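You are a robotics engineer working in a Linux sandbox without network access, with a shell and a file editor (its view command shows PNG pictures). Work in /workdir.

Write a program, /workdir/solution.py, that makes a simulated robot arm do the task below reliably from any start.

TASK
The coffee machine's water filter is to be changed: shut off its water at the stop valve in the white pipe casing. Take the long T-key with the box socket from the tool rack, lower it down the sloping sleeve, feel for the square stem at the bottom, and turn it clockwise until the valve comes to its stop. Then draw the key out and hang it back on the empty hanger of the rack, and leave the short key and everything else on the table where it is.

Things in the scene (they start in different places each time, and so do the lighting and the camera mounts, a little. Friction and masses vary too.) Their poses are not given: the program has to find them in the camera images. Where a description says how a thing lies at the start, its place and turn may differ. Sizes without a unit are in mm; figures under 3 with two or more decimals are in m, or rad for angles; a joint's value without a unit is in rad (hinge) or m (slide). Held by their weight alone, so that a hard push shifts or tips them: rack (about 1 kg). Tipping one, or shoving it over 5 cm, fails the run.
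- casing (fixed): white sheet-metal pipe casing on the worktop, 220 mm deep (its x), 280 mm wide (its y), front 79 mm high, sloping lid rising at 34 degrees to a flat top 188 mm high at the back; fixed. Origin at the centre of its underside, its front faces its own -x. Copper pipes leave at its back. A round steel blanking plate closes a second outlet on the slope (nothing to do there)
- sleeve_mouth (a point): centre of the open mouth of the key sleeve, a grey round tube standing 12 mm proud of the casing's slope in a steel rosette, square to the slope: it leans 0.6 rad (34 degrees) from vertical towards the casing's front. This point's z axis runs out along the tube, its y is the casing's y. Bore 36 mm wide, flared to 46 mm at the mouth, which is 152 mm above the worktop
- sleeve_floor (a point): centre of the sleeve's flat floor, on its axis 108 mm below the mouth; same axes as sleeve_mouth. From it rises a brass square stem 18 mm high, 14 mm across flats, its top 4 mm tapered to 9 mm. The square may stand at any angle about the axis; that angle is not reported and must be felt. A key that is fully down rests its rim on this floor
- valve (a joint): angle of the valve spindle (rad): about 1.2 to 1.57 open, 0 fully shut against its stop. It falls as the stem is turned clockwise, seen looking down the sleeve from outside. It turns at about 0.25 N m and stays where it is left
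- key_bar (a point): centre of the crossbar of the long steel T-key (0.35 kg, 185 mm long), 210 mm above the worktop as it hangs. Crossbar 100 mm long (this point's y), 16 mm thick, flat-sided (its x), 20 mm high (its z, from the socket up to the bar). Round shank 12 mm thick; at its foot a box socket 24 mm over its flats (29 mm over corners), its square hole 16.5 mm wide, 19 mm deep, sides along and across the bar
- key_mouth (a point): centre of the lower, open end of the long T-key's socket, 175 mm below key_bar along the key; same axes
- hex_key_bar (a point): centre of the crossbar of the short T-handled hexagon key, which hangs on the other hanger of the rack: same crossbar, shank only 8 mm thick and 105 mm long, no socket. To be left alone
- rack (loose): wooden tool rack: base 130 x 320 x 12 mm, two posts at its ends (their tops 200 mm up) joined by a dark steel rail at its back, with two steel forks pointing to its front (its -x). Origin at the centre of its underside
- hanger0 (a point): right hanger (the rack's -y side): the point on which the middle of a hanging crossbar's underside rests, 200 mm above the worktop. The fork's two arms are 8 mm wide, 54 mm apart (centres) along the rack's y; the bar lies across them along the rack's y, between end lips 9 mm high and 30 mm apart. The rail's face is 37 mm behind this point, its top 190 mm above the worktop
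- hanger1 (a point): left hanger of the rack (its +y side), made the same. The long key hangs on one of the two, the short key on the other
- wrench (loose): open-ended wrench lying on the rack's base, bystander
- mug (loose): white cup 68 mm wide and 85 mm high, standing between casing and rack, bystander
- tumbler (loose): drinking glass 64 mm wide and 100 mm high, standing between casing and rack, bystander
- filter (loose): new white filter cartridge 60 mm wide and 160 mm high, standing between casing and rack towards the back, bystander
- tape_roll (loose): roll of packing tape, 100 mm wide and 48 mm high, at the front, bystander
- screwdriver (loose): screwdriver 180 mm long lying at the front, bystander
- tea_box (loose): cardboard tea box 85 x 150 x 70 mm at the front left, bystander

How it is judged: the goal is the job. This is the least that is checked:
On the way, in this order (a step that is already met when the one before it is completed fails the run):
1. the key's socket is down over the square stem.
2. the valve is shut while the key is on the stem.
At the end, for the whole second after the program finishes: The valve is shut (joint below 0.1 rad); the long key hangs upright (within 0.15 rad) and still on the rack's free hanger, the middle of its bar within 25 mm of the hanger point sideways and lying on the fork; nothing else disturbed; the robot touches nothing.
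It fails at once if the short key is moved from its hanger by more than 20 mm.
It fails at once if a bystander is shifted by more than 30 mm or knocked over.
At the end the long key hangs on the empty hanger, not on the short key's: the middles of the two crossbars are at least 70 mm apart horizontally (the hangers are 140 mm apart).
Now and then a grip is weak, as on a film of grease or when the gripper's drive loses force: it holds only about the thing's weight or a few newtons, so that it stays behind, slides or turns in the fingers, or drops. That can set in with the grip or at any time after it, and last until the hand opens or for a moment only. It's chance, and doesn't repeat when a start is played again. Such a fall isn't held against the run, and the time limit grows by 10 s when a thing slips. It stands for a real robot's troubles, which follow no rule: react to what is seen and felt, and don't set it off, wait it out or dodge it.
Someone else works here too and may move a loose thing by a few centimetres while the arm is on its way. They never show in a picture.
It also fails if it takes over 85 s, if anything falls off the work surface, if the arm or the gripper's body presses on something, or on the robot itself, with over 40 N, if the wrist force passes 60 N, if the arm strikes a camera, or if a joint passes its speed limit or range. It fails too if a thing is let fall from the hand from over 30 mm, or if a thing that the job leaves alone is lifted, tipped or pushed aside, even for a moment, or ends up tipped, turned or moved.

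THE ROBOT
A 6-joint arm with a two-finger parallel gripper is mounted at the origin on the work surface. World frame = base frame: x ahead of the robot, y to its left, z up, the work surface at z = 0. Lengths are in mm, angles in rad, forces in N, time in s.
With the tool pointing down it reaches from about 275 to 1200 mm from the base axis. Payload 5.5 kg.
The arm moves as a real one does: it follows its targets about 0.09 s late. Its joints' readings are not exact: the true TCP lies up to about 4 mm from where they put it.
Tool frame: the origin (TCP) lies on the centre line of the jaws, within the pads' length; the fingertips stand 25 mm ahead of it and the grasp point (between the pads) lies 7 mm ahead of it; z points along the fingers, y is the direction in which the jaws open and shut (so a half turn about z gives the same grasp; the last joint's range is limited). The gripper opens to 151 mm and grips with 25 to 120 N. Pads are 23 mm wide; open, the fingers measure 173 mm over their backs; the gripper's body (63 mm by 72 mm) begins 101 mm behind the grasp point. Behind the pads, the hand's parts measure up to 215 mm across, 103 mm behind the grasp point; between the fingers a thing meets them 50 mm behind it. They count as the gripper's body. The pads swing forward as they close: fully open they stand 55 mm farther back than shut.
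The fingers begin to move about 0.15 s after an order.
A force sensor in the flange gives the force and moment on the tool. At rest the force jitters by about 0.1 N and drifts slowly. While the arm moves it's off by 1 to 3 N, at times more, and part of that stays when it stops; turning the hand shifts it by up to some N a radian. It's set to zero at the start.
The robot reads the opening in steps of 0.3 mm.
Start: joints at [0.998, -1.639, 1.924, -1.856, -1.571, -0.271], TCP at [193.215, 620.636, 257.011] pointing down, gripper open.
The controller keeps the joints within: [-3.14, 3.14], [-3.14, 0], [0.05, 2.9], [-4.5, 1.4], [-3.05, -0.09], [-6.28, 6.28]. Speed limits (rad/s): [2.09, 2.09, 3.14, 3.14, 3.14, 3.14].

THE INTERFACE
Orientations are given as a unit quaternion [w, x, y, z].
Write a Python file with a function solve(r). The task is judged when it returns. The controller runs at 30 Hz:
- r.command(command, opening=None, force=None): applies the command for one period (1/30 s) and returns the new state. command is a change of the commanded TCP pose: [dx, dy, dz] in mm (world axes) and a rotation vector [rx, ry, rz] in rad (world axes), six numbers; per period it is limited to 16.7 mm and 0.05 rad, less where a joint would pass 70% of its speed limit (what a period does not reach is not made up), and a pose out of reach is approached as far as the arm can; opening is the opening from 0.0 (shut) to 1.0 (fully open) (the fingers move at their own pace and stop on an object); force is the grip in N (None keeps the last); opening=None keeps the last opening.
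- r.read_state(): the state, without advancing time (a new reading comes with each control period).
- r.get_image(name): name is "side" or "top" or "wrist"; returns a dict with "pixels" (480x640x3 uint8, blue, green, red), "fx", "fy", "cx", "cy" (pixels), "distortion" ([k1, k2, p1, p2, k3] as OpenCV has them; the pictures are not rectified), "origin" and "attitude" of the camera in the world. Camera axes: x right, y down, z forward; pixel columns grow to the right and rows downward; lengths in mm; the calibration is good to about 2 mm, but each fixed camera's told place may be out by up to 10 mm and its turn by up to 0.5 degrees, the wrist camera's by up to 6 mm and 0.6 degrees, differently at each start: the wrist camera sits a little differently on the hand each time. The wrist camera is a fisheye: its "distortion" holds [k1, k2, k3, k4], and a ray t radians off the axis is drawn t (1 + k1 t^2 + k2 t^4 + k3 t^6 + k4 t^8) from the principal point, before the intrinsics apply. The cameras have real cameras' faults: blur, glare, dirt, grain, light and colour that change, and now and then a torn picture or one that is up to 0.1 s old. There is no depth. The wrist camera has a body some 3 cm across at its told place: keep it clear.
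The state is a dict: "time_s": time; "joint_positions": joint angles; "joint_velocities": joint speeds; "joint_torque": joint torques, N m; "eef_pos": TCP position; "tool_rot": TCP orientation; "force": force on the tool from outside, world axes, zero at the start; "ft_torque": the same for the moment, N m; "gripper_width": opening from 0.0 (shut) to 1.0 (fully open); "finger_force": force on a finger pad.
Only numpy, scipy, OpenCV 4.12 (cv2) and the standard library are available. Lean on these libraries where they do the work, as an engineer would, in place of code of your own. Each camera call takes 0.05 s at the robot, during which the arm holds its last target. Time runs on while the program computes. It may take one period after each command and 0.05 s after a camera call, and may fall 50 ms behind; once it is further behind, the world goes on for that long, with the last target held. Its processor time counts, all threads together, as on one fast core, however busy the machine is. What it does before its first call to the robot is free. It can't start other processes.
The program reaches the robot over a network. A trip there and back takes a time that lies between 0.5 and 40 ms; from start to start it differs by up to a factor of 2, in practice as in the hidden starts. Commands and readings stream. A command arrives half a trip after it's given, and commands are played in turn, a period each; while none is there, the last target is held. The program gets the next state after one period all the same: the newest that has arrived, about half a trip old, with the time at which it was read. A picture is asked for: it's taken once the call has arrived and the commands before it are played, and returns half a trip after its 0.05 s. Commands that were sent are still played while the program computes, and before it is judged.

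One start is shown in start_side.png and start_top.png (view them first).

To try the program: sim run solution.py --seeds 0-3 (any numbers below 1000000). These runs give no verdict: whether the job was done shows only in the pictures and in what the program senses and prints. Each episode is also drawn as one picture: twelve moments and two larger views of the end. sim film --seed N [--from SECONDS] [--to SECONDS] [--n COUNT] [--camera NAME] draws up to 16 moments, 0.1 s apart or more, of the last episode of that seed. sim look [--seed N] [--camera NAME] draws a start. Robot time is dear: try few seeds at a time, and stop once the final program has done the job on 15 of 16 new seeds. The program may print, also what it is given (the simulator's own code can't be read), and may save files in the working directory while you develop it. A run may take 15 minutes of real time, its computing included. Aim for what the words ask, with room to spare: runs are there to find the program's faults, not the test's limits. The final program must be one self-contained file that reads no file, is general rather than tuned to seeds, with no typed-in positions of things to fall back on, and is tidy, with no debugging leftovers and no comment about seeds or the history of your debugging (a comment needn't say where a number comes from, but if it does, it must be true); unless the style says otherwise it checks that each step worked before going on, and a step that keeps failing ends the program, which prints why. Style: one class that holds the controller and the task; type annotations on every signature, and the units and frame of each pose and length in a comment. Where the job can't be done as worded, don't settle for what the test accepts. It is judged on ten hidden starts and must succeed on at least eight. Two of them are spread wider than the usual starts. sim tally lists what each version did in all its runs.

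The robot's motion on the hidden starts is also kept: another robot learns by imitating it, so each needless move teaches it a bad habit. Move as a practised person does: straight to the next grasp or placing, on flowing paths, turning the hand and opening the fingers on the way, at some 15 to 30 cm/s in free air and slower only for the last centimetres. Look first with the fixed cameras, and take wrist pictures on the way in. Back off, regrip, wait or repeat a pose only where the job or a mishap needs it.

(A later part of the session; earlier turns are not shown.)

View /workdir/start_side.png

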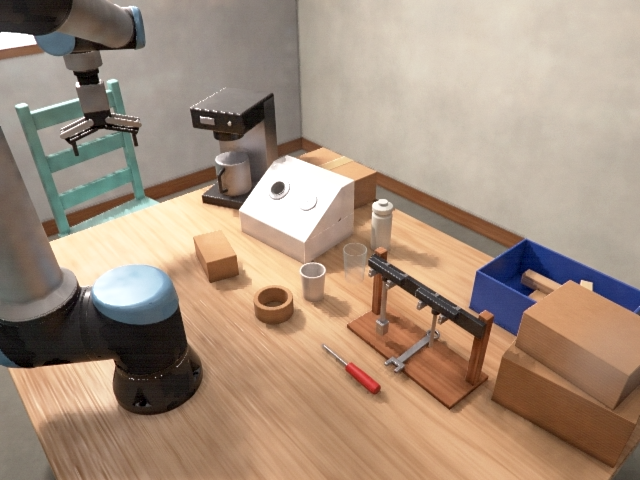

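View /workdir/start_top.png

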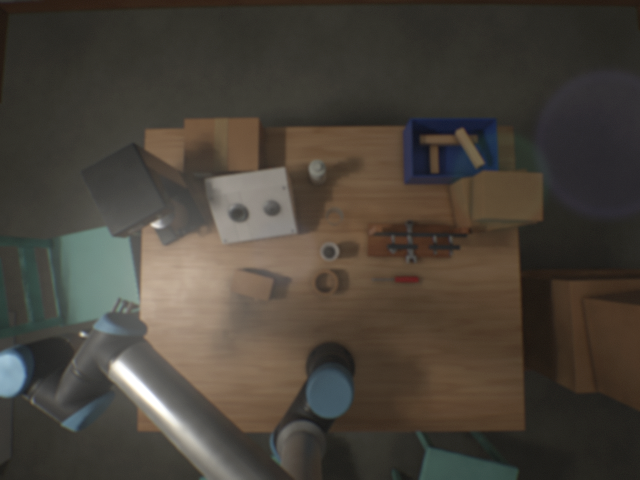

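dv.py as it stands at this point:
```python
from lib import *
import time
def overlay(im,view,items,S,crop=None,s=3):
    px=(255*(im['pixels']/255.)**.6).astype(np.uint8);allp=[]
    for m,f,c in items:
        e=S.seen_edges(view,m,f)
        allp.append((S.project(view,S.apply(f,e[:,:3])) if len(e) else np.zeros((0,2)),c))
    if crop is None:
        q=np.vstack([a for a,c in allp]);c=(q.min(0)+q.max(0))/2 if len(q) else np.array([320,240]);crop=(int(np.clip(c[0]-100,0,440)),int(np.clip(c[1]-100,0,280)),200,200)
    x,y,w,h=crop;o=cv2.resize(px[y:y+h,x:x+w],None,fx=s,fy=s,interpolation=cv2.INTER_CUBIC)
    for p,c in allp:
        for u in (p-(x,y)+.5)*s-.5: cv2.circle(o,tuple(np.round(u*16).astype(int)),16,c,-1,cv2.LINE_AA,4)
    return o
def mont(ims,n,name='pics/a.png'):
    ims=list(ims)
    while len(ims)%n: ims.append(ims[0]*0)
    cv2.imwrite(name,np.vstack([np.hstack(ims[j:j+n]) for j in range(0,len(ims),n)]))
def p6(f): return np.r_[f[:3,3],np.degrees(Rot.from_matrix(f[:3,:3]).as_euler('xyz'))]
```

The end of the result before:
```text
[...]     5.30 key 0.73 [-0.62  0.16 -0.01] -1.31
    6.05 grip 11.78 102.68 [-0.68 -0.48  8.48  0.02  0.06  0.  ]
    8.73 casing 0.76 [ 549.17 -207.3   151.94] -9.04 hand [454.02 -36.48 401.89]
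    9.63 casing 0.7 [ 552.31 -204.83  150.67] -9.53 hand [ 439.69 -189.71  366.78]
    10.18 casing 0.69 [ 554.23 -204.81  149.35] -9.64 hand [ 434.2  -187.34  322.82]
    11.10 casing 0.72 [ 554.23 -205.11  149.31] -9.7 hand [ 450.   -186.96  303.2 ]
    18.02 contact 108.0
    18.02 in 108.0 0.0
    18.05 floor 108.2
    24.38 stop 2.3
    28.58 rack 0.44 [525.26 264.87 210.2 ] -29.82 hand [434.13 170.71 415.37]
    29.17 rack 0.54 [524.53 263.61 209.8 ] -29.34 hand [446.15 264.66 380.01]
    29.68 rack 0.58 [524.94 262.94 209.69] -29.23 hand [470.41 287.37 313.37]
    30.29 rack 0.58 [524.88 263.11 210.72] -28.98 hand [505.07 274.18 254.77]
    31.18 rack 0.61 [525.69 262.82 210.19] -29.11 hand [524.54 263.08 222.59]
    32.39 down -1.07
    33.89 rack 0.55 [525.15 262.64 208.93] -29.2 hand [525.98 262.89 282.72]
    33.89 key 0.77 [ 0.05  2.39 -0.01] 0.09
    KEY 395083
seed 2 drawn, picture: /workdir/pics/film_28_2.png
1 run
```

```bash
cd /workdir; cat > show.py <<'E'
from dv import *
import sys
d=pickle.load(open('data/run_%02d.pkl'%int(sys.argv[1]),'rb'));t0,t1,k=map(float,sys.argv[2:5])
p=d['log'][0]['eef_pos'].copy();n=0
for s in d['log']:
    p+=s['cmd'][:3]
    if t0<=s['time_s']<=t1:
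        n+=1
        if n%k==0:
            R=Rq(s['tool_rot'])
            print('%.2f'%s['time_s'],s['eef_pos'].round(1),'lag',((p-s['eef_pos'])@R).round(1),'F',(s['force']@R).round(1),'T',(s['ft_torque']@R).round(2),'w %.1f %.0f'%(s['gripper_width']*151,s['finger_force']),np.round(s.get('note',[]),2))
E
python3 show.py 2 4.5 7 2; python3 show.py 2 11 26.5 5;python3 show.py 2 31.5 33.5 2; python3 - <<'E'
from dv import *
d=pickle.load(open('data/run_02.pkl','rb'))
mont([cv2.resize(p['im']['pixels'][140:340,200:400],None,fx=2,fy=2,interpolation=cv2.INTER_CUBIC) for p in d['pics'] if p['name']=='wrist'][3:],5)
E
```

View /workdir/pics/a.png

View /workdir/pics/film_28_2.png

```text
4.53 [524.9 261.4 248. ] lag [-0.1  0.3  7. ] F [-1.  -0.6 -1.3] T [0.01 0.02 0.01] w 40.1 0 []
4.60 [525.  261.3 244. ] lag [-0.1  0.1  7.4] F [-0.6  0.4 -0.7] T [0.   0.   0.03] w 40.1 0 []
4.67 [525.1 261.2 239.8] lag [-0.   0.   7.7] F [-0.6  0.3 -0.9] T [-0.    0.02  0.  ] w 40.1 0 []
4.73 [525.1 261.2 235.3] lag [-0.  -0.   7.8] F [-0.3  0.8 -1. ] T [0.02 0.01 0.  ] w 40.1 0 []
4.80 [525.1 261.2 230.8] lag [-0.  -0.   7.8] F [-0.3  0.4 -0.2] T [0.02 0.01 0.01] w 40.1 0 []
4.87 [525.1 261.2 226.2] lag [-0.  -0.   7.4] F [-0.6  0.4 -0.4] T [0.01 0.   0.02] w 40.1 0 []
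4.93 [525.1 261.2 221.8] lag [-0.  -0.   6.3] F [-1.  -0.2 -0.1] T [0.01 0.02 0.  ] w 40.1 0 []
5.00 [525.  261.1 217.9] lag [0.  0.  4.3] F [-0.5 -0.2  1. ] T [ 0.03  0.01 -0.01] w 40.1 0 []
5.07 [524.9 261.1 215. ] lag [0.1 0.1 2.1] F [-0.9  0.   0.4] T [0.02 0.03 0.  ] w 40.1 0 []
5.13 [524.9 261.1 213.3] lag [0.1 0.1 0.6] F [-1.   0.2  0.2] T [0.02 0.   0.01] w 40.1 0 []
5.20 [525.  261.1 212.8] lag [0.1 0.1 0. ] F [-0.7  0.1 -0.1] T [-0.    0.   -0.01] w 40.1 0 []
5.27 [525.  261.2 212.7] lag [ 0.   0.  -0.1] F [-0.9  0.3 -0.4] T [ 0.02 -0.    0.02] w 33.6 0 []
5.42 [525.5 261.2 213.3] lag [-0.3 -0.4  0.6] F [ -3.5  -3.6 -19.1] T [ 1.19 -0.99 -0.  ] w 11.8 99 []
5.48 [525.7 261.3 213.5] lag [-0.4 -0.5  0.8] F [-0.6 -0.4 -8.4] T [ 0.1  -0.04 -0.01] w 11.8 103 []
5.55 [525.7 261.3 213.5] lag [-0.4 -0.5  0.8] F [-0.9 -0.1 -8.3] T [ 0.07 -0.03 -0.  ] w 11.8 103 []
5.62 [525.7 261.3 213.5] lag [-0.4 -0.5  0.8] F [-0.8 -0.2 -8.5] T [ 0.05 -0.01 -0.01] w 11.8 103 []
5.68 [525.7 261.3 213.5] lag [-0.4 -0.5  0.8] F [-0.9 -0.2 -8.4] T [ 0.08 -0.02  0.01] w 11.8 103 []
5.75 [525.7 261.3 213.5] lag [-0.4 -0.5  0.8] F [-0.9 -0.2 -8.4] T [ 0.05 -0.01  0.01] w 11.8 103 []
5.82 [525.7 261.3 213.5] lag [-0.4 -0.5  0.8] F [-0.7 -0.2 -8.4] T [ 0.07 -0.01  0.01] w 11.8 103 []
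5.88 [525.7 261.3 213.5] lag [-0.4 -0.5  0.8] F [-0.7 -0.1 -8.4] T [ 0.06 -0.01 -0.  ] w 11.8 103 []
5.95 [525.7 261.3 213.5] lag [-0.4 -0.5  0.8] F [-0.7 -0.4 -8.4] T [ 0.07 -0.02  0.  ] w 11.8 103 []
6.02 [525.7 261.3 213.5] lag [-0.4 -0.5  0.8] F [-0.8 -0.3 -8.4] T [ 0.05 -0.01 -0.  ] w 11.8 103 []
6.08 [525.7 261.3 213.5] lag [-0.4 -0.5  0.8] F [-0.9 -0.2 -8.3] T [ 0.06 -0.02  0.01] w 11.8 103 []
6.15 [525.7 261.3 213.5] lag [-0.4 -0.5  0.4] F [-0.5 -0.2 -8.2] T [0.02 0.02 0.01] w 11.8 103 []
6.22 [525.6 261.3 213.6] lag [-0.4 -0.4 -1. ] F [ 0.2  1.1 -4.2] T [-0.33  0.3   0.01] w 11.8 102 []
6.28 [525.2 261.2 213.8] lag [-0.  -0.1 -3.7] F [-0.9  0.3  3.6] T [0.06 0.02 0.01] w 11.8 102 []
6.35 [524.7 261.1 215.2] lag [ 0.2  0.3 -6.6] F [-0.6  0.   4. ] T [ 0.05 -0.    0.01] w 11.8 102 []
6.42 [524.7 261.1 218.4] lag [ 0.3  0.3 -8.4] F [-0.6 -0.1  4.2] T [ 0.03  0.01 -0.  ] w 11.8 102 []
6.57 [525.1 261.2 226.3] lag [-0.  -0.2 -5.6] F [-0.4  0.5  2.9] T [-0.07  0.09  0.01] w 11.8 102 []
6.63 [524.7 261.2 228.4] lag [ 0.2 -1.3 -9.1] F [-1.3 -0.2  5. ] T [ 0.02 -0.02 -0.  ] w 11.8 102 []
6.70 [524.1 261.5 233.1] lag [  0.2  -4.5 -11. ] F [-0.5  1.4  4.6] T [-0.09  0.01  0.03] w 11.8 102 []
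6.77 [522.2 262.6 239. ] lag [  0.   -8.8 -12.7] F [0.1 2.3 4.3] T [-0.21  0.02  0.02] w 11.8 102 []
6.83 [518.2 264.7 245.9] lag [ -0.1 -12.5 -14.1] F [-0.6  1.9  3.6] T [-0.21  0.01  0.02] w 11.8 102 []
6.90 [512.1 268.  253.7] lag [ -0.1 -14.5 -14.9] F [-1.1  0.9  3.7] T [-0.1   0.03  0.02] w 11.8 102 []
6.97 [504.8 272.  262. ] lag [ -0.5 -14.7 -15.6] F [-0.8  1.   3.4] T [-0.    0.02  0.01] w 11.8 102 []
11.22 [ 450.  -187.   303.2] lag [-0.3  0.4  0.4] F [-0.1 -1.7  0.7] T [2.51 0.03 0.03] w 11.5 102 [-7.33  0.    0.    0.    0.15  0.    0.01  0.01]
11.38 [ 451.  -187.4  301.8] lag [-0.1  0.3  2. ] F [-0.6 -1.9  0.6] T [2.49 0.04 0.04] w 11.5 102 [-4.    0.    0.    0.    0.69 -0.02  0.05 -0.05]
11.55 [ 452.8 -187.7  299. ] lag [-0.1  0.4  2. ] F [-0.  -1.8  0.4] T [2.51 0.02 0.03] w 11.5 102 [-0.67  0.    0.    0.    0.17 -0.01  0.    0.  ]
11.72 [ 454.7 -188.   296.3] lag [-0.1  0.4  2. ] F [ 0.1 -1.3  0.7] T [2.51 0.04 0.04] w 11.5 102 [ 2.67  0.    0.    0.    0.21  0.    0.03 -0.  ]
11.88 [ 456.5 -188.3  293.5] lag [-0.1  0.4  2. ] F [-0.1 -1.4  0.6] T [2.51 0.04 0.03] w 11.5 102 [ 6.    0.    0.    0.    0.47  0.01 -0.01 -0.02]
12.05 [ 458.4 -188.6  290.8] lag [-0.1  0.4  2. ] F [-0.  -1.3  0.8] T [2.53 0.03 0.04] w 11.5 102 [ 9.33  0.    0.    0.    0.56  0.01  0.03 -0.03]
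12.22 [ 460.2 -188.9  288. ] lag [-0.1  0.4  2. ] F [ 0.  -1.3  0.8] T [2.51 0.04 0.03] w 11.5 102 [12.67  0.    0.    0.    0.2   0.01 -0.   -0.01]
12.38 [ 462.1 -189.2  285.3] lag [-0.1  0.4  3. ] F [ 0.1 -1.6  0.4] T [2.53 0.03 0.03] w 11.5 102 [17.    0.    0.    0.    0.25 -0.   -0.01 -0.02]
12.55 [ 465.4 -189.9  280.5] lag [-0.   0.3  5.5] F [-0.3 -1.7  0.8] T [2.51 0.01 0.02] w 11.5 102 [25.33  0.    0.    0.    0.26  0.    0.03 -0.03]
12.72 [ 470.  -190.6  273.5] lag [-0.1  0.4  5.4] F [-0.1 -1.3  0.5] T [2.51 0.02 0.05] w 11.5 102 [33.67  0.    0.    0.    0.96  0.    0.02 -0.02]
12.88 [ 474.6 -191.4  266.6] lag [-0.1  0.4  5.4] F [ 0.6 -1.8  0.5] T [2.5  0.02 0.02] w 11.5 102 [42.    0.    0.    0.    1.07 -0.01  0.06  0.  ]
13.05 [ 479.3 -192.2  259.8] lag [-0.1  0.4  5.4] F [ 0.6 -1.5  0.9] T [2.52 0.03 0.04] w 11.5 102 [50.33  0.    0.    0.    0.22  0.02  0.04 -0.03]
13.22 [ 483.9 -193.   252.9] lag [-0.1  0.4  5.4] F [-0.1 -2.   0.7] T [2.52 0.03 0.01] w 11.5 102 [58.67  0.    0.    0.    0.42  0.01  0.04  0.  ]
13.38 [ 488.6 -193.8  246. ] lag [-0.1  0.4  5.4] F [-0.5 -1.9  0.8] T [2.5  0.05 0.03] w 11.5 102 [67.    0.    0.    0.    0.07  0.    0.02 -0.03]
13.55 [ 493.2 -194.5  239.1] lag [-0.1  0.4  5.4] F [ 0.3 -2.1  0.5] T [2.51 0.02 0.01] w 11.5 102 [75.33  0.    0.    0.    0.69  0.01  0.03 -0.03]
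13.72 [ 497.8 -195.3  232.2] lag [-0.1  0.4  4. ] F [-0.2 -2.   0.8] T [2.5  0.05 0.05] w 11.5 102 [82.2   0.    0.    0.    0.06  0.02 -0.01 -0.05]
13.88 [ 500.3 -195.7  228.3] lag [-0.2  0.6  0.3] F [ 0.2 -1.5  1.1] T [2.5  0.04 0.02] w 11.5 102 [83.2   0.    0.    0.   -0.47  0.   -0.06 -0.01]
14.05 [ 500.9 -195.8  227.6] lag [-0.2  0.5  0.4] F [ 0.3 -1.6  0.9] T [2.52 0.03 0.02] w 11.5 102 [84.2   0.    0.    0.   -0.03  0.01 -0.   -0.02]
14.22 [ 501.5 -195.9  226.8] lag [-0.2  0.4  0.4] F [ 0.4 -1.7  1. ] T [2.52 0.02 0.02] w 11.5 102 [85.2   0.    0.    0.    0.03  0.01 -0.04 -0.01]
14.38 [ 502. -196.  226.] lag [-0.1  0.4  0.4] F [ 0.3 -1.6  0.7] T [2.52 0.03 0.02] w 11.5 102 [86.2   0.    0.    0.    0.24  0.01  0.02 -0.04]
14.55 [ 502.6 -196.1  225.2] lag [-0.2  0.4  0.4] F [ 0.3 -1.9  0.8] T [2.52 0.03 0.03] w 11.5 102 [87.2   0.    0.    0.    0.21  0.01  0.02 -0.02]
14.72 [ 503.1 -196.2  224.3] lag [-0.2  0.4  0.4] F [ 0.4 -1.5  1.1] T [2.51 0.03 0.04] w 11.5 102 [88.2   0.    0.    0.    0.23  0.02 -0.03 -0.03]
14.88 [ 503.7 -196.3  223.5] lag [-0.2  0.4  0.4] F [ 0.3 -1.9  0.8] T [2.52 0.02 0.03] w 11.5 102 [89.2   0.    0.    0.    0.22  0.   -0.01 -0.02]
15.05 [ 504.2 -196.4  222.7] lag [-0.2  0.4  0.4] F [ 0.6 -1.8  0.5] T [2.51 0.03 0.02] w 11.5 102 [90.2   0.    0.    0.    0.51  0.01  0.02 -0.01]
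15.22 [ 504.8 -196.5  221.9] lag [-0.2  0.4  0.4] F [ 0.4 -2.1  0.4] T [2.51 0.02 0.02] w 11.5 102 [91.2   0.    0.    0.    0.85  0.01  0.04  0.01]
15.38 [ 505.4 -196.6  221.1] lag [-0.1  0.4  0.5] F [ 0.6 -1.4 -0. ] T [2.31 0.01 0.01] w 11.5 102 [92.2   0.    0.    0.    0.86  0.02  0.28 -0.04]
15.55 [ 506.  -196.8  220.4] lag [-0.1  0.3  0.5] F [ 0.3 -0.9 -1.1] T [ 2.08 -0.16  0.01] w 11.5 102 [93.2   0.    0.    0.    2.02  0.    0.81 -0.36]
15.72 [ 506.6 -197.   219.8] lag [0.  0.1 0.6] F [-0.4 -0.9 -2.6] T [ 2.04 -0.32  0.02] w 11.5 102 [94.2   0.    0.04 -0.02  2.91  0.01  1.25 -0.78]
15.88 [ 507.2 -197.1  218.9] lag [-0.   0.2  0.6] F [-0.2 -0.5 -0. ] T [ 1.76 -0.52  0.03] w 11.5 102 [95.2   0.    0.11 -0.07  1.15  0.01  1.58 -1.15]
16.05 [ 507.8 -197.3  218.2] lag [-0.1  0.2  0.6] F [-0.6 -0.6 -0.5] T [ 1.8  -0.52  0.04] w 11.5 102 [96.2   0.    0.26 -0.19  1.43  0.01  1.68 -1.3 ]
16.22 [ 508.4 -197.5  217.4] lag [-0.1  0.3  0.6] F [-0.9 -0.4 -0.2] T [ 1.93 -0.51  0.03] w 11.5 102 [97.2   0.    0.39 -0.29  1.15  0.    1.38 -1.25]
16.38 [ 509.1 -197.7  216.6] lag [-0.1  0.3  0.6] F [-0.8 -0.8  0. ] T [ 1.98 -0.48  0.03] w 11.5 102 [98.2   0.    0.48 -0.38  0.8   0.    1.22 -1.22]
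16.55 [ 509.7 -197.9  215.8] lag [-0.1  0.3  0.6] F [-0.7 -0.4  0.4] T [ 2.04 -0.45  0.03] w 11.5 102 [99.2   0.    0.56 -0.46  0.61 -0.    1.15 -1.14]
16.72 [ 510.3 -198.1  215. ] lag [-0.1  0.3  0.6] F [-0.7 -0.8  0.4] T [ 2.04 -0.44  0.04] w 11.5 102 [100.2    0.     0.62  -0.53   0.65   0.     1.06  -1.11]
16.88 [ 510.9 -198.2  214.2] lag [-0.1  0.3  0.6] F [-1.1 -1.1  0.1] T [ 2.07 -0.41  0.04] w 11.5 102 [101.2    0.     0.68  -0.59   0.7   -0.02   1.04  -1.04]
17.05 [ 511.4 -198.4  213.4] lag [-0.1  0.3  0.5] F [-0.8 -1.2  0.5] T [ 2.09 -0.38  0.05] w 11.5 102 [102.2    0.     0.73  -0.64   0.36  -0.01   0.95  -1.01]
17.22 [ 512.  -198.5  212.6] lag [-0.1  0.3  0.5] F [-0.6 -1.4  0.3] T [ 2.11 -0.37  0.04] w 11.5 102 [103.2    0.     0.77  -0.68   0.63  -0.01   0.92  -0.97]
17.38 [ 512.6 -198.7  211.8] lag [-0.1  0.3  0.5] F [-0.5 -1.5  0.2] T [ 2.13 -0.35  0.01] w 11.5 102 [104.2    0.     0.81  -0.72   0.74  -0.01   0.88  -0.92]
17.55 [ 513.2 -198.8  211. ] lag [-0.1  0.3  0.5] F [-0.5 -1.5  0.5] T [ 2.16 -0.36  0.05] w 11.5 102 [105.2    0.     0.84  -0.75   0.31  -0.02   0.84  -0.92]
17.72 [ 513.8 -198.9  210.2] lag [-0.1  0.3  0.5] F [-0.7 -1.2  0.4] T [ 2.17 -0.34  0.04] w 11.5 102 [106.2    0.     0.86  -0.78   0.5   -0.01   0.78  -0.91]
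17.88 [ 514.3 -199.   209.4] lag [-0.1  0.3  0.5] F [-0.6 -1.4  0.2] T [ 2.18 -0.35  0.03] w 11.5 102 [107.2    0.     0.88  -0.8    0.78  -0.     0.75  -0.87]
18.05 [ 515.1 -199.5  209.2] lag [ 0.3 -0.3  0.9] F [ -0.6  -2.2 -15.4] T [ 2.8  -0.25  0.06] w 11.8 104 [108.2    0.     0.89  -0.81  10.75   0.     0.11  -0.87]
18.22 [ 515.5 -200.   209.5] lag [ 0.6 -0.9  0.3] F [ -0.2  -2.4 -18.2] T [ 3.06 -0.1   0.  ] w 11.8 105 [107.56   0.12   0.81  -0.82  23.03   0.05  -1.84  -0.1 ]
18.38 [ 514.9 -199.4  209.2] lag [ 0.2 -0.2 -0.2] F [-0.8 -1.3 -5.6] T [ 2.58 -0.43  0.  ] w 11.5 103 [106.9    0.23   0.8   -0.82   9.93   0.02  -0.32  -0.15]
18.55 [ 514.4 -199.   209. ] lag [-0.   0.4 -0.3] F [-0.6 -2.5  1.6] T [ 2.32 -0.6   0.04] w 11.5 102 [106.72   0.35   0.8   -0.82   0.16  -0.    -0.15  -0.08]
18.72 [ 514.4 -199.   209. ] lag [ 0.   0.3 -0. ] F [-1.9 -0.9  1.1] T [ 1.82 -1.23  0.03] w 11.5 102 [106.93   0.47   0.8   -0.82  -0.04  -0.     0.71  -0.77]
18.88 [ 514.6 -199.2  209. ] lag [0.1 0.2 0. ] F [-2.8 -1.1 -1.4] T [ 1.86 -1.6  -0.24] w 11.5 102 [107.11   0.58   0.84  -0.89   1.73   0.17   0.51  -1.32]
19.05 [ 514.7 -199.4  209.1] lag [ 0.1 -0.   0. ] F [-3.8 -1.2 -4. ] T [ 1.84 -1.83 -0.26] w 11.5 103 [107.11   0.7    0.84  -0.93   4.44   0.29  -0.07  -1.13]
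19.22 [ 514.6 -199.4  209.1] lag [ 0.2 -0.  -0.1] F [-3.7  0.2 -2.2] T [ 1.43 -2.07 -0.26] w 11.5 102 [107.     0.82   0.84  -0.95   3.5    0.29   0.1   -1.34]
19.38 [ 514.5 -199.4  209.1] lag [ 0.2  0.1 -0. ] F [-3.9  0.4 -0.2] T [ 1.12 -2.25 -0.24] w 11.5 102 [107.01   0.93   0.85  -1.04   2.05   0.29   0.2   -1.55]
19.55 [ 514.6 -199.5  209.1] lag [0.2 0.1 0. ] F [-4.6  0.1 -2.7] T [ 1.11 -2.41 -0.23] w 11.5 102 [107.09   1.05   0.86  -1.12   2.81   0.28  -0.06  -1.35]
19.72 [ 514.6 -199.6  209.1] lag [ 0.1 -0.  -0.1] F [-4.9  1.4 -3.1] T [ 0.88 -2.62 -0.25] w 11.5 103 [107.03   1.14   0.85  -1.14   4.34   0.29  -0.44  -1.01]
19.88 [ 514.5 -199.6  209. ] lag [ 0.2  0.1 -0.1] F [-4.9  1.  -1.4] T [ 0.56 -2.6  -0.21] w 11.5 102 [106.97   1.18   0.84  -1.19   2.56   0.24  -0.27  -1.39]
20.05 [ 514.5 -199.6  209. ] lag [ 0.2  0.1 -0. ] F [-5.   1.3 -1.5] T [ 0.56 -2.64 -0.2 ] w 11.5 102 [107.04   1.22   0.83  -1.25   2.     0.24  -0.19  -1.3 ]
20.22 [ 514.5 -199.7  209. ] lag [ 0.2  0.  -0.1] F [-5.2  0.7 -3. ] T [ 0.59 -2.7  -0.2 ] w 11.5 103 [107.05   1.26   0.82  -1.27   3.87   0.23  -0.5   -0.88]
20.38 [ 514.5 -199.7  209. ] lag [ 0.2  0.  -0.1] F [-5.1  1.5 -1.9] T [ 0.38 -2.71 -0.19] w 11.5 102 [106.99   1.3    0.82  -1.27   3.67   0.24  -0.49  -0.96]
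20.55 [ 514.4 -199.7  209. ] lag [ 0.2  0.  -0.1] F [-4.9  1.9 -0.9] T [ 0.21 -2.7  -0.2 ] w 11.5 102 [106.99   1.34   0.81  -1.31   2.24   0.23  -0.34  -1.21]
20.72 [ 514.4 -199.7  209. ] lag [ 0.2  0.  -0. ] F [-4.9  1.5 -2.2] T [ 0.25 -2.73 -0.21] w 11.5 102 [107.05   1.39   0.8   -1.34   2.73   0.24  -0.42  -1.02]
20.88 [ 514.5 -199.7  209. ] lag [ 0.2 -0.  -0.1] F [-5.2  1.8 -3.2] T [ 0.2  -2.79 -0.2 ] w 11.5 103 [107.02   1.43   0.8   -1.34   4.29   0.23  -0.62  -0.7 ]
21.05 [ 514.4 -199.7  209. ] lag [ 0.3  0.  -0.1] F [-5.   1.3 -1.7] T [-0.07 -2.75 -0.2 ] w 11.5 102 [106.96   1.47   0.8   -1.34   2.86   0.23  -0.54  -0.98]
21.22 [ 514.4 -199.7  209. ] lag [ 0.3  0.  -0.1] F [-5.3  2.  -1.9] T [-0.18 -2.74 -0.2 ] w 11.5 102 [106.99   1.51   0.79  -1.37   2.48   0.23  -0.45  -1.07]
21.38 [ 514.4 -199.7  209. ] lag [ 0.3 -0.  -0.1] F [-5.   2.2 -1.8] T [-0.17 -2.77 -0.21] w 11.5 102 [107.01   1.55   0.78  -1.38   3.01   0.23  -0.52  -0.88]
21.55 [ 514.4 -199.7  209. ] lag [ 0.3 -0.  -0.1] F [-5.   2.5 -2.2] T [-0.29 -2.78 -0.19] w 11.5 102 [107.01   1.59   0.78  -1.38   3.4    0.24  -0.62  -0.81]
21.72 [ 514.4 -199.7  209. ] lag [ 0.3 -0.  -0.1] F [-5.   3.2 -2.8] T [-0.47 -2.78 -0.21] w 11.5 102 [106.99   1.64   0.77  -1.39   3.61   0.24  -0.66  -0.88]
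21.88 [ 514.4 -199.7  208.9] lag [ 0.3 -0.  -0.1] F [-4.5  4.1 -1.5] T [-0.58 -2.74 -0.19] w 11.5 102 [106.97   1.68   0.76  -1.4    2.35   0.23  -0.62  -0.91]
22.05 [ 514.3 -199.7  208.9] lag [ 0.3 -0.  -0.1] F [-4.8  3.7 -1.3] T [-0.66 -2.75 -0.19] w 11.5 102 [107.01   1.72   0.75  -1.42   1.98   0.22  -0.69  -0.89]
22.22 [ 514.4 -199.8  208.9] lag [ 0.3 -0.  -0.1] F [-4.8  2.7 -2.9] T [-0.69 -2.81 -0.21] w 11.5 102 [107.04   1.76   0.74  -1.43   4.14   0.23  -0.8   -0.71]
22.38 [ 514.4 -199.8  208.9] lag [ 0.3 -0.1 -0.1] F [-4.3  3.5 -2. ] T [-0.84 -2.76 -0.21] w 11.5 102 [106.97   1.8    0.74  -1.43   3.47   0.24  -0.86  -0.62]
22.55 [ 514.3 -199.7  208.9] lag [ 0.3 -0.1 -0.1] F [-4.9  4.1 -1. ] T [-0.98 -2.69 -0.19] w 11.5 102 [106.97   1.84   0.72  -1.44   2.17   0.22  -0.77  -0.78]
22.72 [ 514.3 -199.7  208.8] lag [ 0.3 -0.1 -0.1] F [-5.   3.7 -2.1] T [-1.05 -2.75 -0.35] w 11.5 102 [107.02   1.89   0.71  -1.45   2.82   0.31  -0.86  -0.71]
22.88 [ 514.3 -199.8  208.8] lag [ 0.3 -0.1 -0.1] F [-5.2  4.1 -2.2] T [-1.14 -2.76 -0.48] w 11.5 103 [107.     1.93   0.69  -1.47   3.31   0.43  -1.08  -0.54]
23.05 [ 514.3 -199.7  208.8] lag [ 0.3 -0.1 -0.1] F [-5.5  4.5 -2. ] T [-1.24 -2.7  -0.56] w 11.5 103 [107.     1.97   0.65  -1.49   2.94   0.53  -1.12  -0.62]
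23.22 [ 514.2 -199.7  208.8] lag [ 0.3 -0.1 -0.1] F [-5.   4.2 -1.6] T [-1.39 -2.65 -0.62] w 11.5 103 [107.     2.01   0.62  -1.5    2.95   0.64  -1.03  -0.45]
23.38 [ 514.2 -199.8  208.8] lag [ 0.3 -0.1 -0.1] F [-5.1  4.2 -1.7] T [-1.46 -2.58 -0.61] w 11.5 103 [107.01   2.05   0.59  -1.52   2.86   0.63  -1.02  -0.41]
23.55 [ 514.2 -199.8  208.7] lag [ 0.3 -0.1 -0.2] F [-5.3  5.1 -3.6] T [-1.62 -2.68 -0.61] w 11.8 103 [107.01   2.09   0.58  -1.52   2.99   0.62  -1.02  -0.37]
23.72 [ 514.2 -199.8  208.8] lag [ 0.3 -0.1 -0.1] F [-4.8  5.  -2.9] T [-1.59 -2.52 -0.57] w 11.5 103 [107.     2.14   0.54  -1.53   2.8    0.62  -1.06  -0.33]
23.88 [ 514.2 -199.8  208.9] lag [ 0.1 -0.1 -0.2] F [-5.3  4.6 -6.8] T [-1.64 -2.74 -0.53] w 11.8 103 [106.89   2.18   0.49  -1.54   6.1    0.57  -1.43  -0.04]
24.05 [ 514.  -199.8  209. ] lag [ 0.1 -0.1 -0.2] F [-4.5  4.8 -4.9] T [-1.69 -2.42 -0.42] w 11.5 103 [106.69   2.22   0.42  -1.53   6.13   0.5   -1.47   0.12]
24.22 [ 513.9 -199.7  209.1] lag [ 0.2 -0.1 -0.2] F [-4.1  4.5 -2.6] T [-1.75 -2.28 -0.31] w 11.5 103 [106.47   2.26   0.38  -1.53   4.42   0.38  -0.95   0.03]
24.38 [ 513.7 -199.6  209. ] lag [ 0.4 -0.2 -0.2] F [-4.2  5.3 -0.9] T [-1.79 -2.15 -0.07] w 11.5 102 [106.48   2.3    0.38  -1.53   1.72   0.15  -0.66  -0.  ]
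24.55 [ 513.7 -199.6  209. ] lag [ 0.4 -0.2 -0.2] F [-3.7  4.8 -1. ] T [-1.75 -2.17 -0.06] w 11.5 102 [106.48   2.23   0.38  -1.53   2.22   0.03  -0.64   0.02]
24.72 [ 513.7 -199.6  209. ] lag [ 0.4 -0.2 -0.2] F [-4.4  5.6  0.1] T [-1.64 -2.22 -0.24] w 11.5 102 [106.48   2.15   0.38  -1.53   1.09   0.23  -0.62  -0.05]
24.88 [ 513.  -199.6  210.3] lag [ 0.3 -0.1 -2.9] F [-3.9  4.6 -2.1] T [-1.6  -2.24 -0.42] w 11.5 103 [102.31   2.15   0.38  -1.53   4.77   0.48  -1.04   0.02]
25.05 [ 510.7 -199.1  213.4] lag [ 0.5 -0.1 -3.1] F [-4.8  5.   1.5] T [-1.51 -2.2  -0.29] w 11.5 102 [98.14  2.15  0.38 -1.53  0.01  0.37 -0.61 -0.1 ]
25.22 [ 508.1 -198.2  215.9] lag [ 1.4 -0.2 -3.7] F [-2.8  4.6 17.5] T [-1.45 -1.26 -0.11] w 11.5 103 [ 93.98   2.15   0.39  -1.54 -16.76   0.25   1.08  -0.95]
25.38 [ 506.  -198.2  220. ] lag [ 0.8 -0.2 -3.4] F [-4.1  5.1  1. ] T [-1.34 -2.04  0.07] w 11.5 105 [89.81  2.15  0.49 -1.62 -6.53  0.03  0.83 -0.81]
25.55 [ 503.8 -198.   223.8] lag [ 0.5 -0.1 -7.4] F [-3.7  4.4  1.6] T [-1.3  -2.04  0.06] w 11.5 105 [81.31  2.15  0.49 -1.62  0.18 -0.04 -0.   -0.04]
25.72 [ 497.1 -196.8  233.5] lag [  0.6  -0.1 -10.7] F [-4.1  4.8  1.5] T [-1.33 -2.11  0.07] w 11.5 105 [66.31  2.15  0.49 -1.62 -0.65 -0.04 -0.03  0.02]
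25.88 [ 488.8 -195.4  246. ] lag [  0.4  -0.1 -10.6] F [-3.9  4.3  1.7] T [-1.35 -2.12  0.07] w 11.5 105 [51.31  2.15  0.49 -1.62 -0.55 -0.03 -0.01  0.01]
26.05 [ 480.5 -194.   258.4] lag [  0.4  -0.1 -10.6] F [-4.4  4.4  1.4] T [-1.35 -2.12  0.07] w 11.5 105 [36.31  2.15  0.49 -1.62 -0.53 -0.04  0.    0.01]
26.22 [ 472.2 -192.6  270.8] lag [  0.4  -0.1 -10.6] F [-4.7  4.3  1.5] T [-1.35 -2.13  0.07] w 11.5 105 [21.31  2.15  0.49 -1.62 -0.4  -0.04 -0.02 -0.  ]
26.38 [ 463.8 -191.2  283.2] lag [  0.4  -0.1 -10.6] F [-4.5  4.9  1.5] T [-1.34 -2.14  0.07] w 11.5 105 [ 6.31  2.15  0.49 -1.62 -0.56 -0.04 -0.02 -0.  ]
31.56 [525.5 262.8 220.4] lag [-0.1 -0.2  0.6] F [-0.3  5.2  3.1] T [ 0.01 -0.01 -0.01] w 11.5 105 []
31.62 [525.5 262.8 219.9] lag [-0.1 -0.2  0.6] F [-0.4  5.   2.9] T [-0.01 -0.01 -0.01] w 11.5 105 []
31.69 [525.5 262.8 219.3] lag [-0.1 -0.2  0.6] F [-0.2  5.3  2.6] T [ 0.02 -0.01 -0.02] w 11.5 105 []
31.76 [525.5 262.8 218.8] lag [-0.1 -0.2  0.6] F [-0.2  5.1  2.7] T [ 0.   -0.01  0.  ] w 11.5 105 []
31.82 [525.5 262.8 218.3] lag [-0.1 -0.2  0.6] F [-0.5  5.   2.8] T [ 0.01 -0.    0.  ] w 11.5 105 []
31.89 [525.4 262.8 217.7] lag [-0.1 -0.2  0.6] F [-0.6  5.2  2.9] T [ 0.02 -0.01  0.  ] w 11.5 105 []
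31.96 [525.5 262.8 217.2] lag [-0.1 -0.2  0.6] F [-0.4  5.4  3. ] T [ 0.01 -0.01  0.  ] w 11.5 105 []
32.02 [525.5 262.8 216.7] lag [-0.1 -0.2  0.6] F [-0.4  5.6  2.7] T [ 0.01  0.   -0.01] w 11.5 105 []
32.09 [525.4 262.8 216.1] lag [-0.1 -0.2  0.6] F [0.1 5.2 3. ] T [ 0.   -0.02 -0.01] w 11.5 105 []
32.16 [525.4 262.8 215.6] lag [-0.1 -0.2  0.6] F [-0.4  5.1  2.9] T [ 0.03 -0.01 -0.01] w 11.5 105 []
32.23 [525.4 262.8 215.1] lag [-0.1 -0.2  0.6] F [-0.2  5.2  2.6] T [ 0.01 -0.01 -0.  ] w 11.5 105 []
32.29 [525.5 262.8 214.5] lag [-0.1 -0.2  0.6] F [-0.3  4.9  2.9] T [ 0.01 -0.01 -0.02] w 11.5 105 []
32.36 [525.5 262.8 214. ] lag [-0.1 -0.2  0.6] F [-0.4  5.4  0.1] T [-0.2   0.07  0.  ] w 11.5 106 []
32.42 [525.7 262.8 213.8] lag [ 0.  -0.   0.7] F [ 0.8  6.2 -5.2] T [-0.43  0.47  0.02] w 11.5 107 []
32.49 [525.9 262.9 213.7] lag [0.1 0.2 0.6] F [ 1.3  7.  -8.5] T [-0.58  0.69  0.03] w 11.5 107 []
32.56 [526.  262.9 213.7] lag [0.2 0.3 0.6] F [ 1.3  6.7 -8.1] T [-0.51  0.69  0.01] w 11.5 107 []
32.62 [525.8 262.8 213.4] lag [0.1 0.1 0.2] F [0.8 5.7 0.3] T [-0.06  0.   -0.  ] w 17.9 0 []
32.69 [525.7 262.8 213.1] lag [ 0. -0.  0.] F [ 0.2  5.2 -0.3] T [ 0.   -0.01  0.  ] w 28.3 0 []
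32.76 [525.7 262.8 213.1] lag [ 0. -0.  0.] F [ 0.2  5.4 -0.5] T [ 0.   -0.   -0.01] w 38.7 0 []
32.83 [525.7 262.8 213.1] lag [ 0. -0.  0.] F [ 0.3  5.2 -0.2] T [ 0.02 -0.01 -0.02] w 40.1 0 []
32.89 [525.7 262.8 213.1] lag [ 0. -0.  0.] F [ 0.3  5.3 -0.4] T [ 0.02 -0.01 -0.01] w 40.1 0 []
32.96 [525.7 262.8 213.1] lag [ 0. -0.  0.] F [ 0.3  5.3 -0.2] T [-0.   -0.02  0.01] w 40.1 0 []
33.02 [525.7 262.8 213.1] lag [ 0. -0. -0.] F [ 0.3  5.3 -0.3] T [ 0.02 -0.01 -0.02] w 40.1 0 []
33.09 [525.7 262.8 213.1] lag [ 0.  -0.  -0.7] F [ 0.1  5.3 -0.3] T [ 0.02 -0.02 -0.02] w 40.1 0 []
33.16 [525.6 262.8 213.4] lag [-0.  -0.  -3.2] F [0.4 5.3 0.2] T [ 0.01 -0.03 -0.01] w 40.1 0 []
33.23 [525.5 262.8 214.6] lag [-0.1 -0.1 -7.4] F [0.5 4.9 1.2] T [ 0.02 -0.01 -0.01] w 40.1 0 []
33.29 [525.4 262.8 218.1] lag [ -0.1  -0.2 -11.9] F [-0.3  5.   1.7] T [ 0.02 -0.   -0.02] w 40.1 0 []
33.36 [525.4 262.8 224.2] lag [ -0.2  -0.2 -15. ] F [-0.2  5.   1.9] T [ 0.03 -0.   -0.02] w 40.1 0 []
33.42 [525.5 262.8 232.5] lag [ -0.1  -0.1 -16.2] F [-0.3  5.2  1.2] T [0.02 0.   0.  ] w 40.1 0 []
33.49 [525.6 262.8 241.8] lag [ -0.   -0.1 -16.3] F [-0.2  5.1  0.1] T [ 0.03 -0.01  0.01] w 40.1 0 []
```

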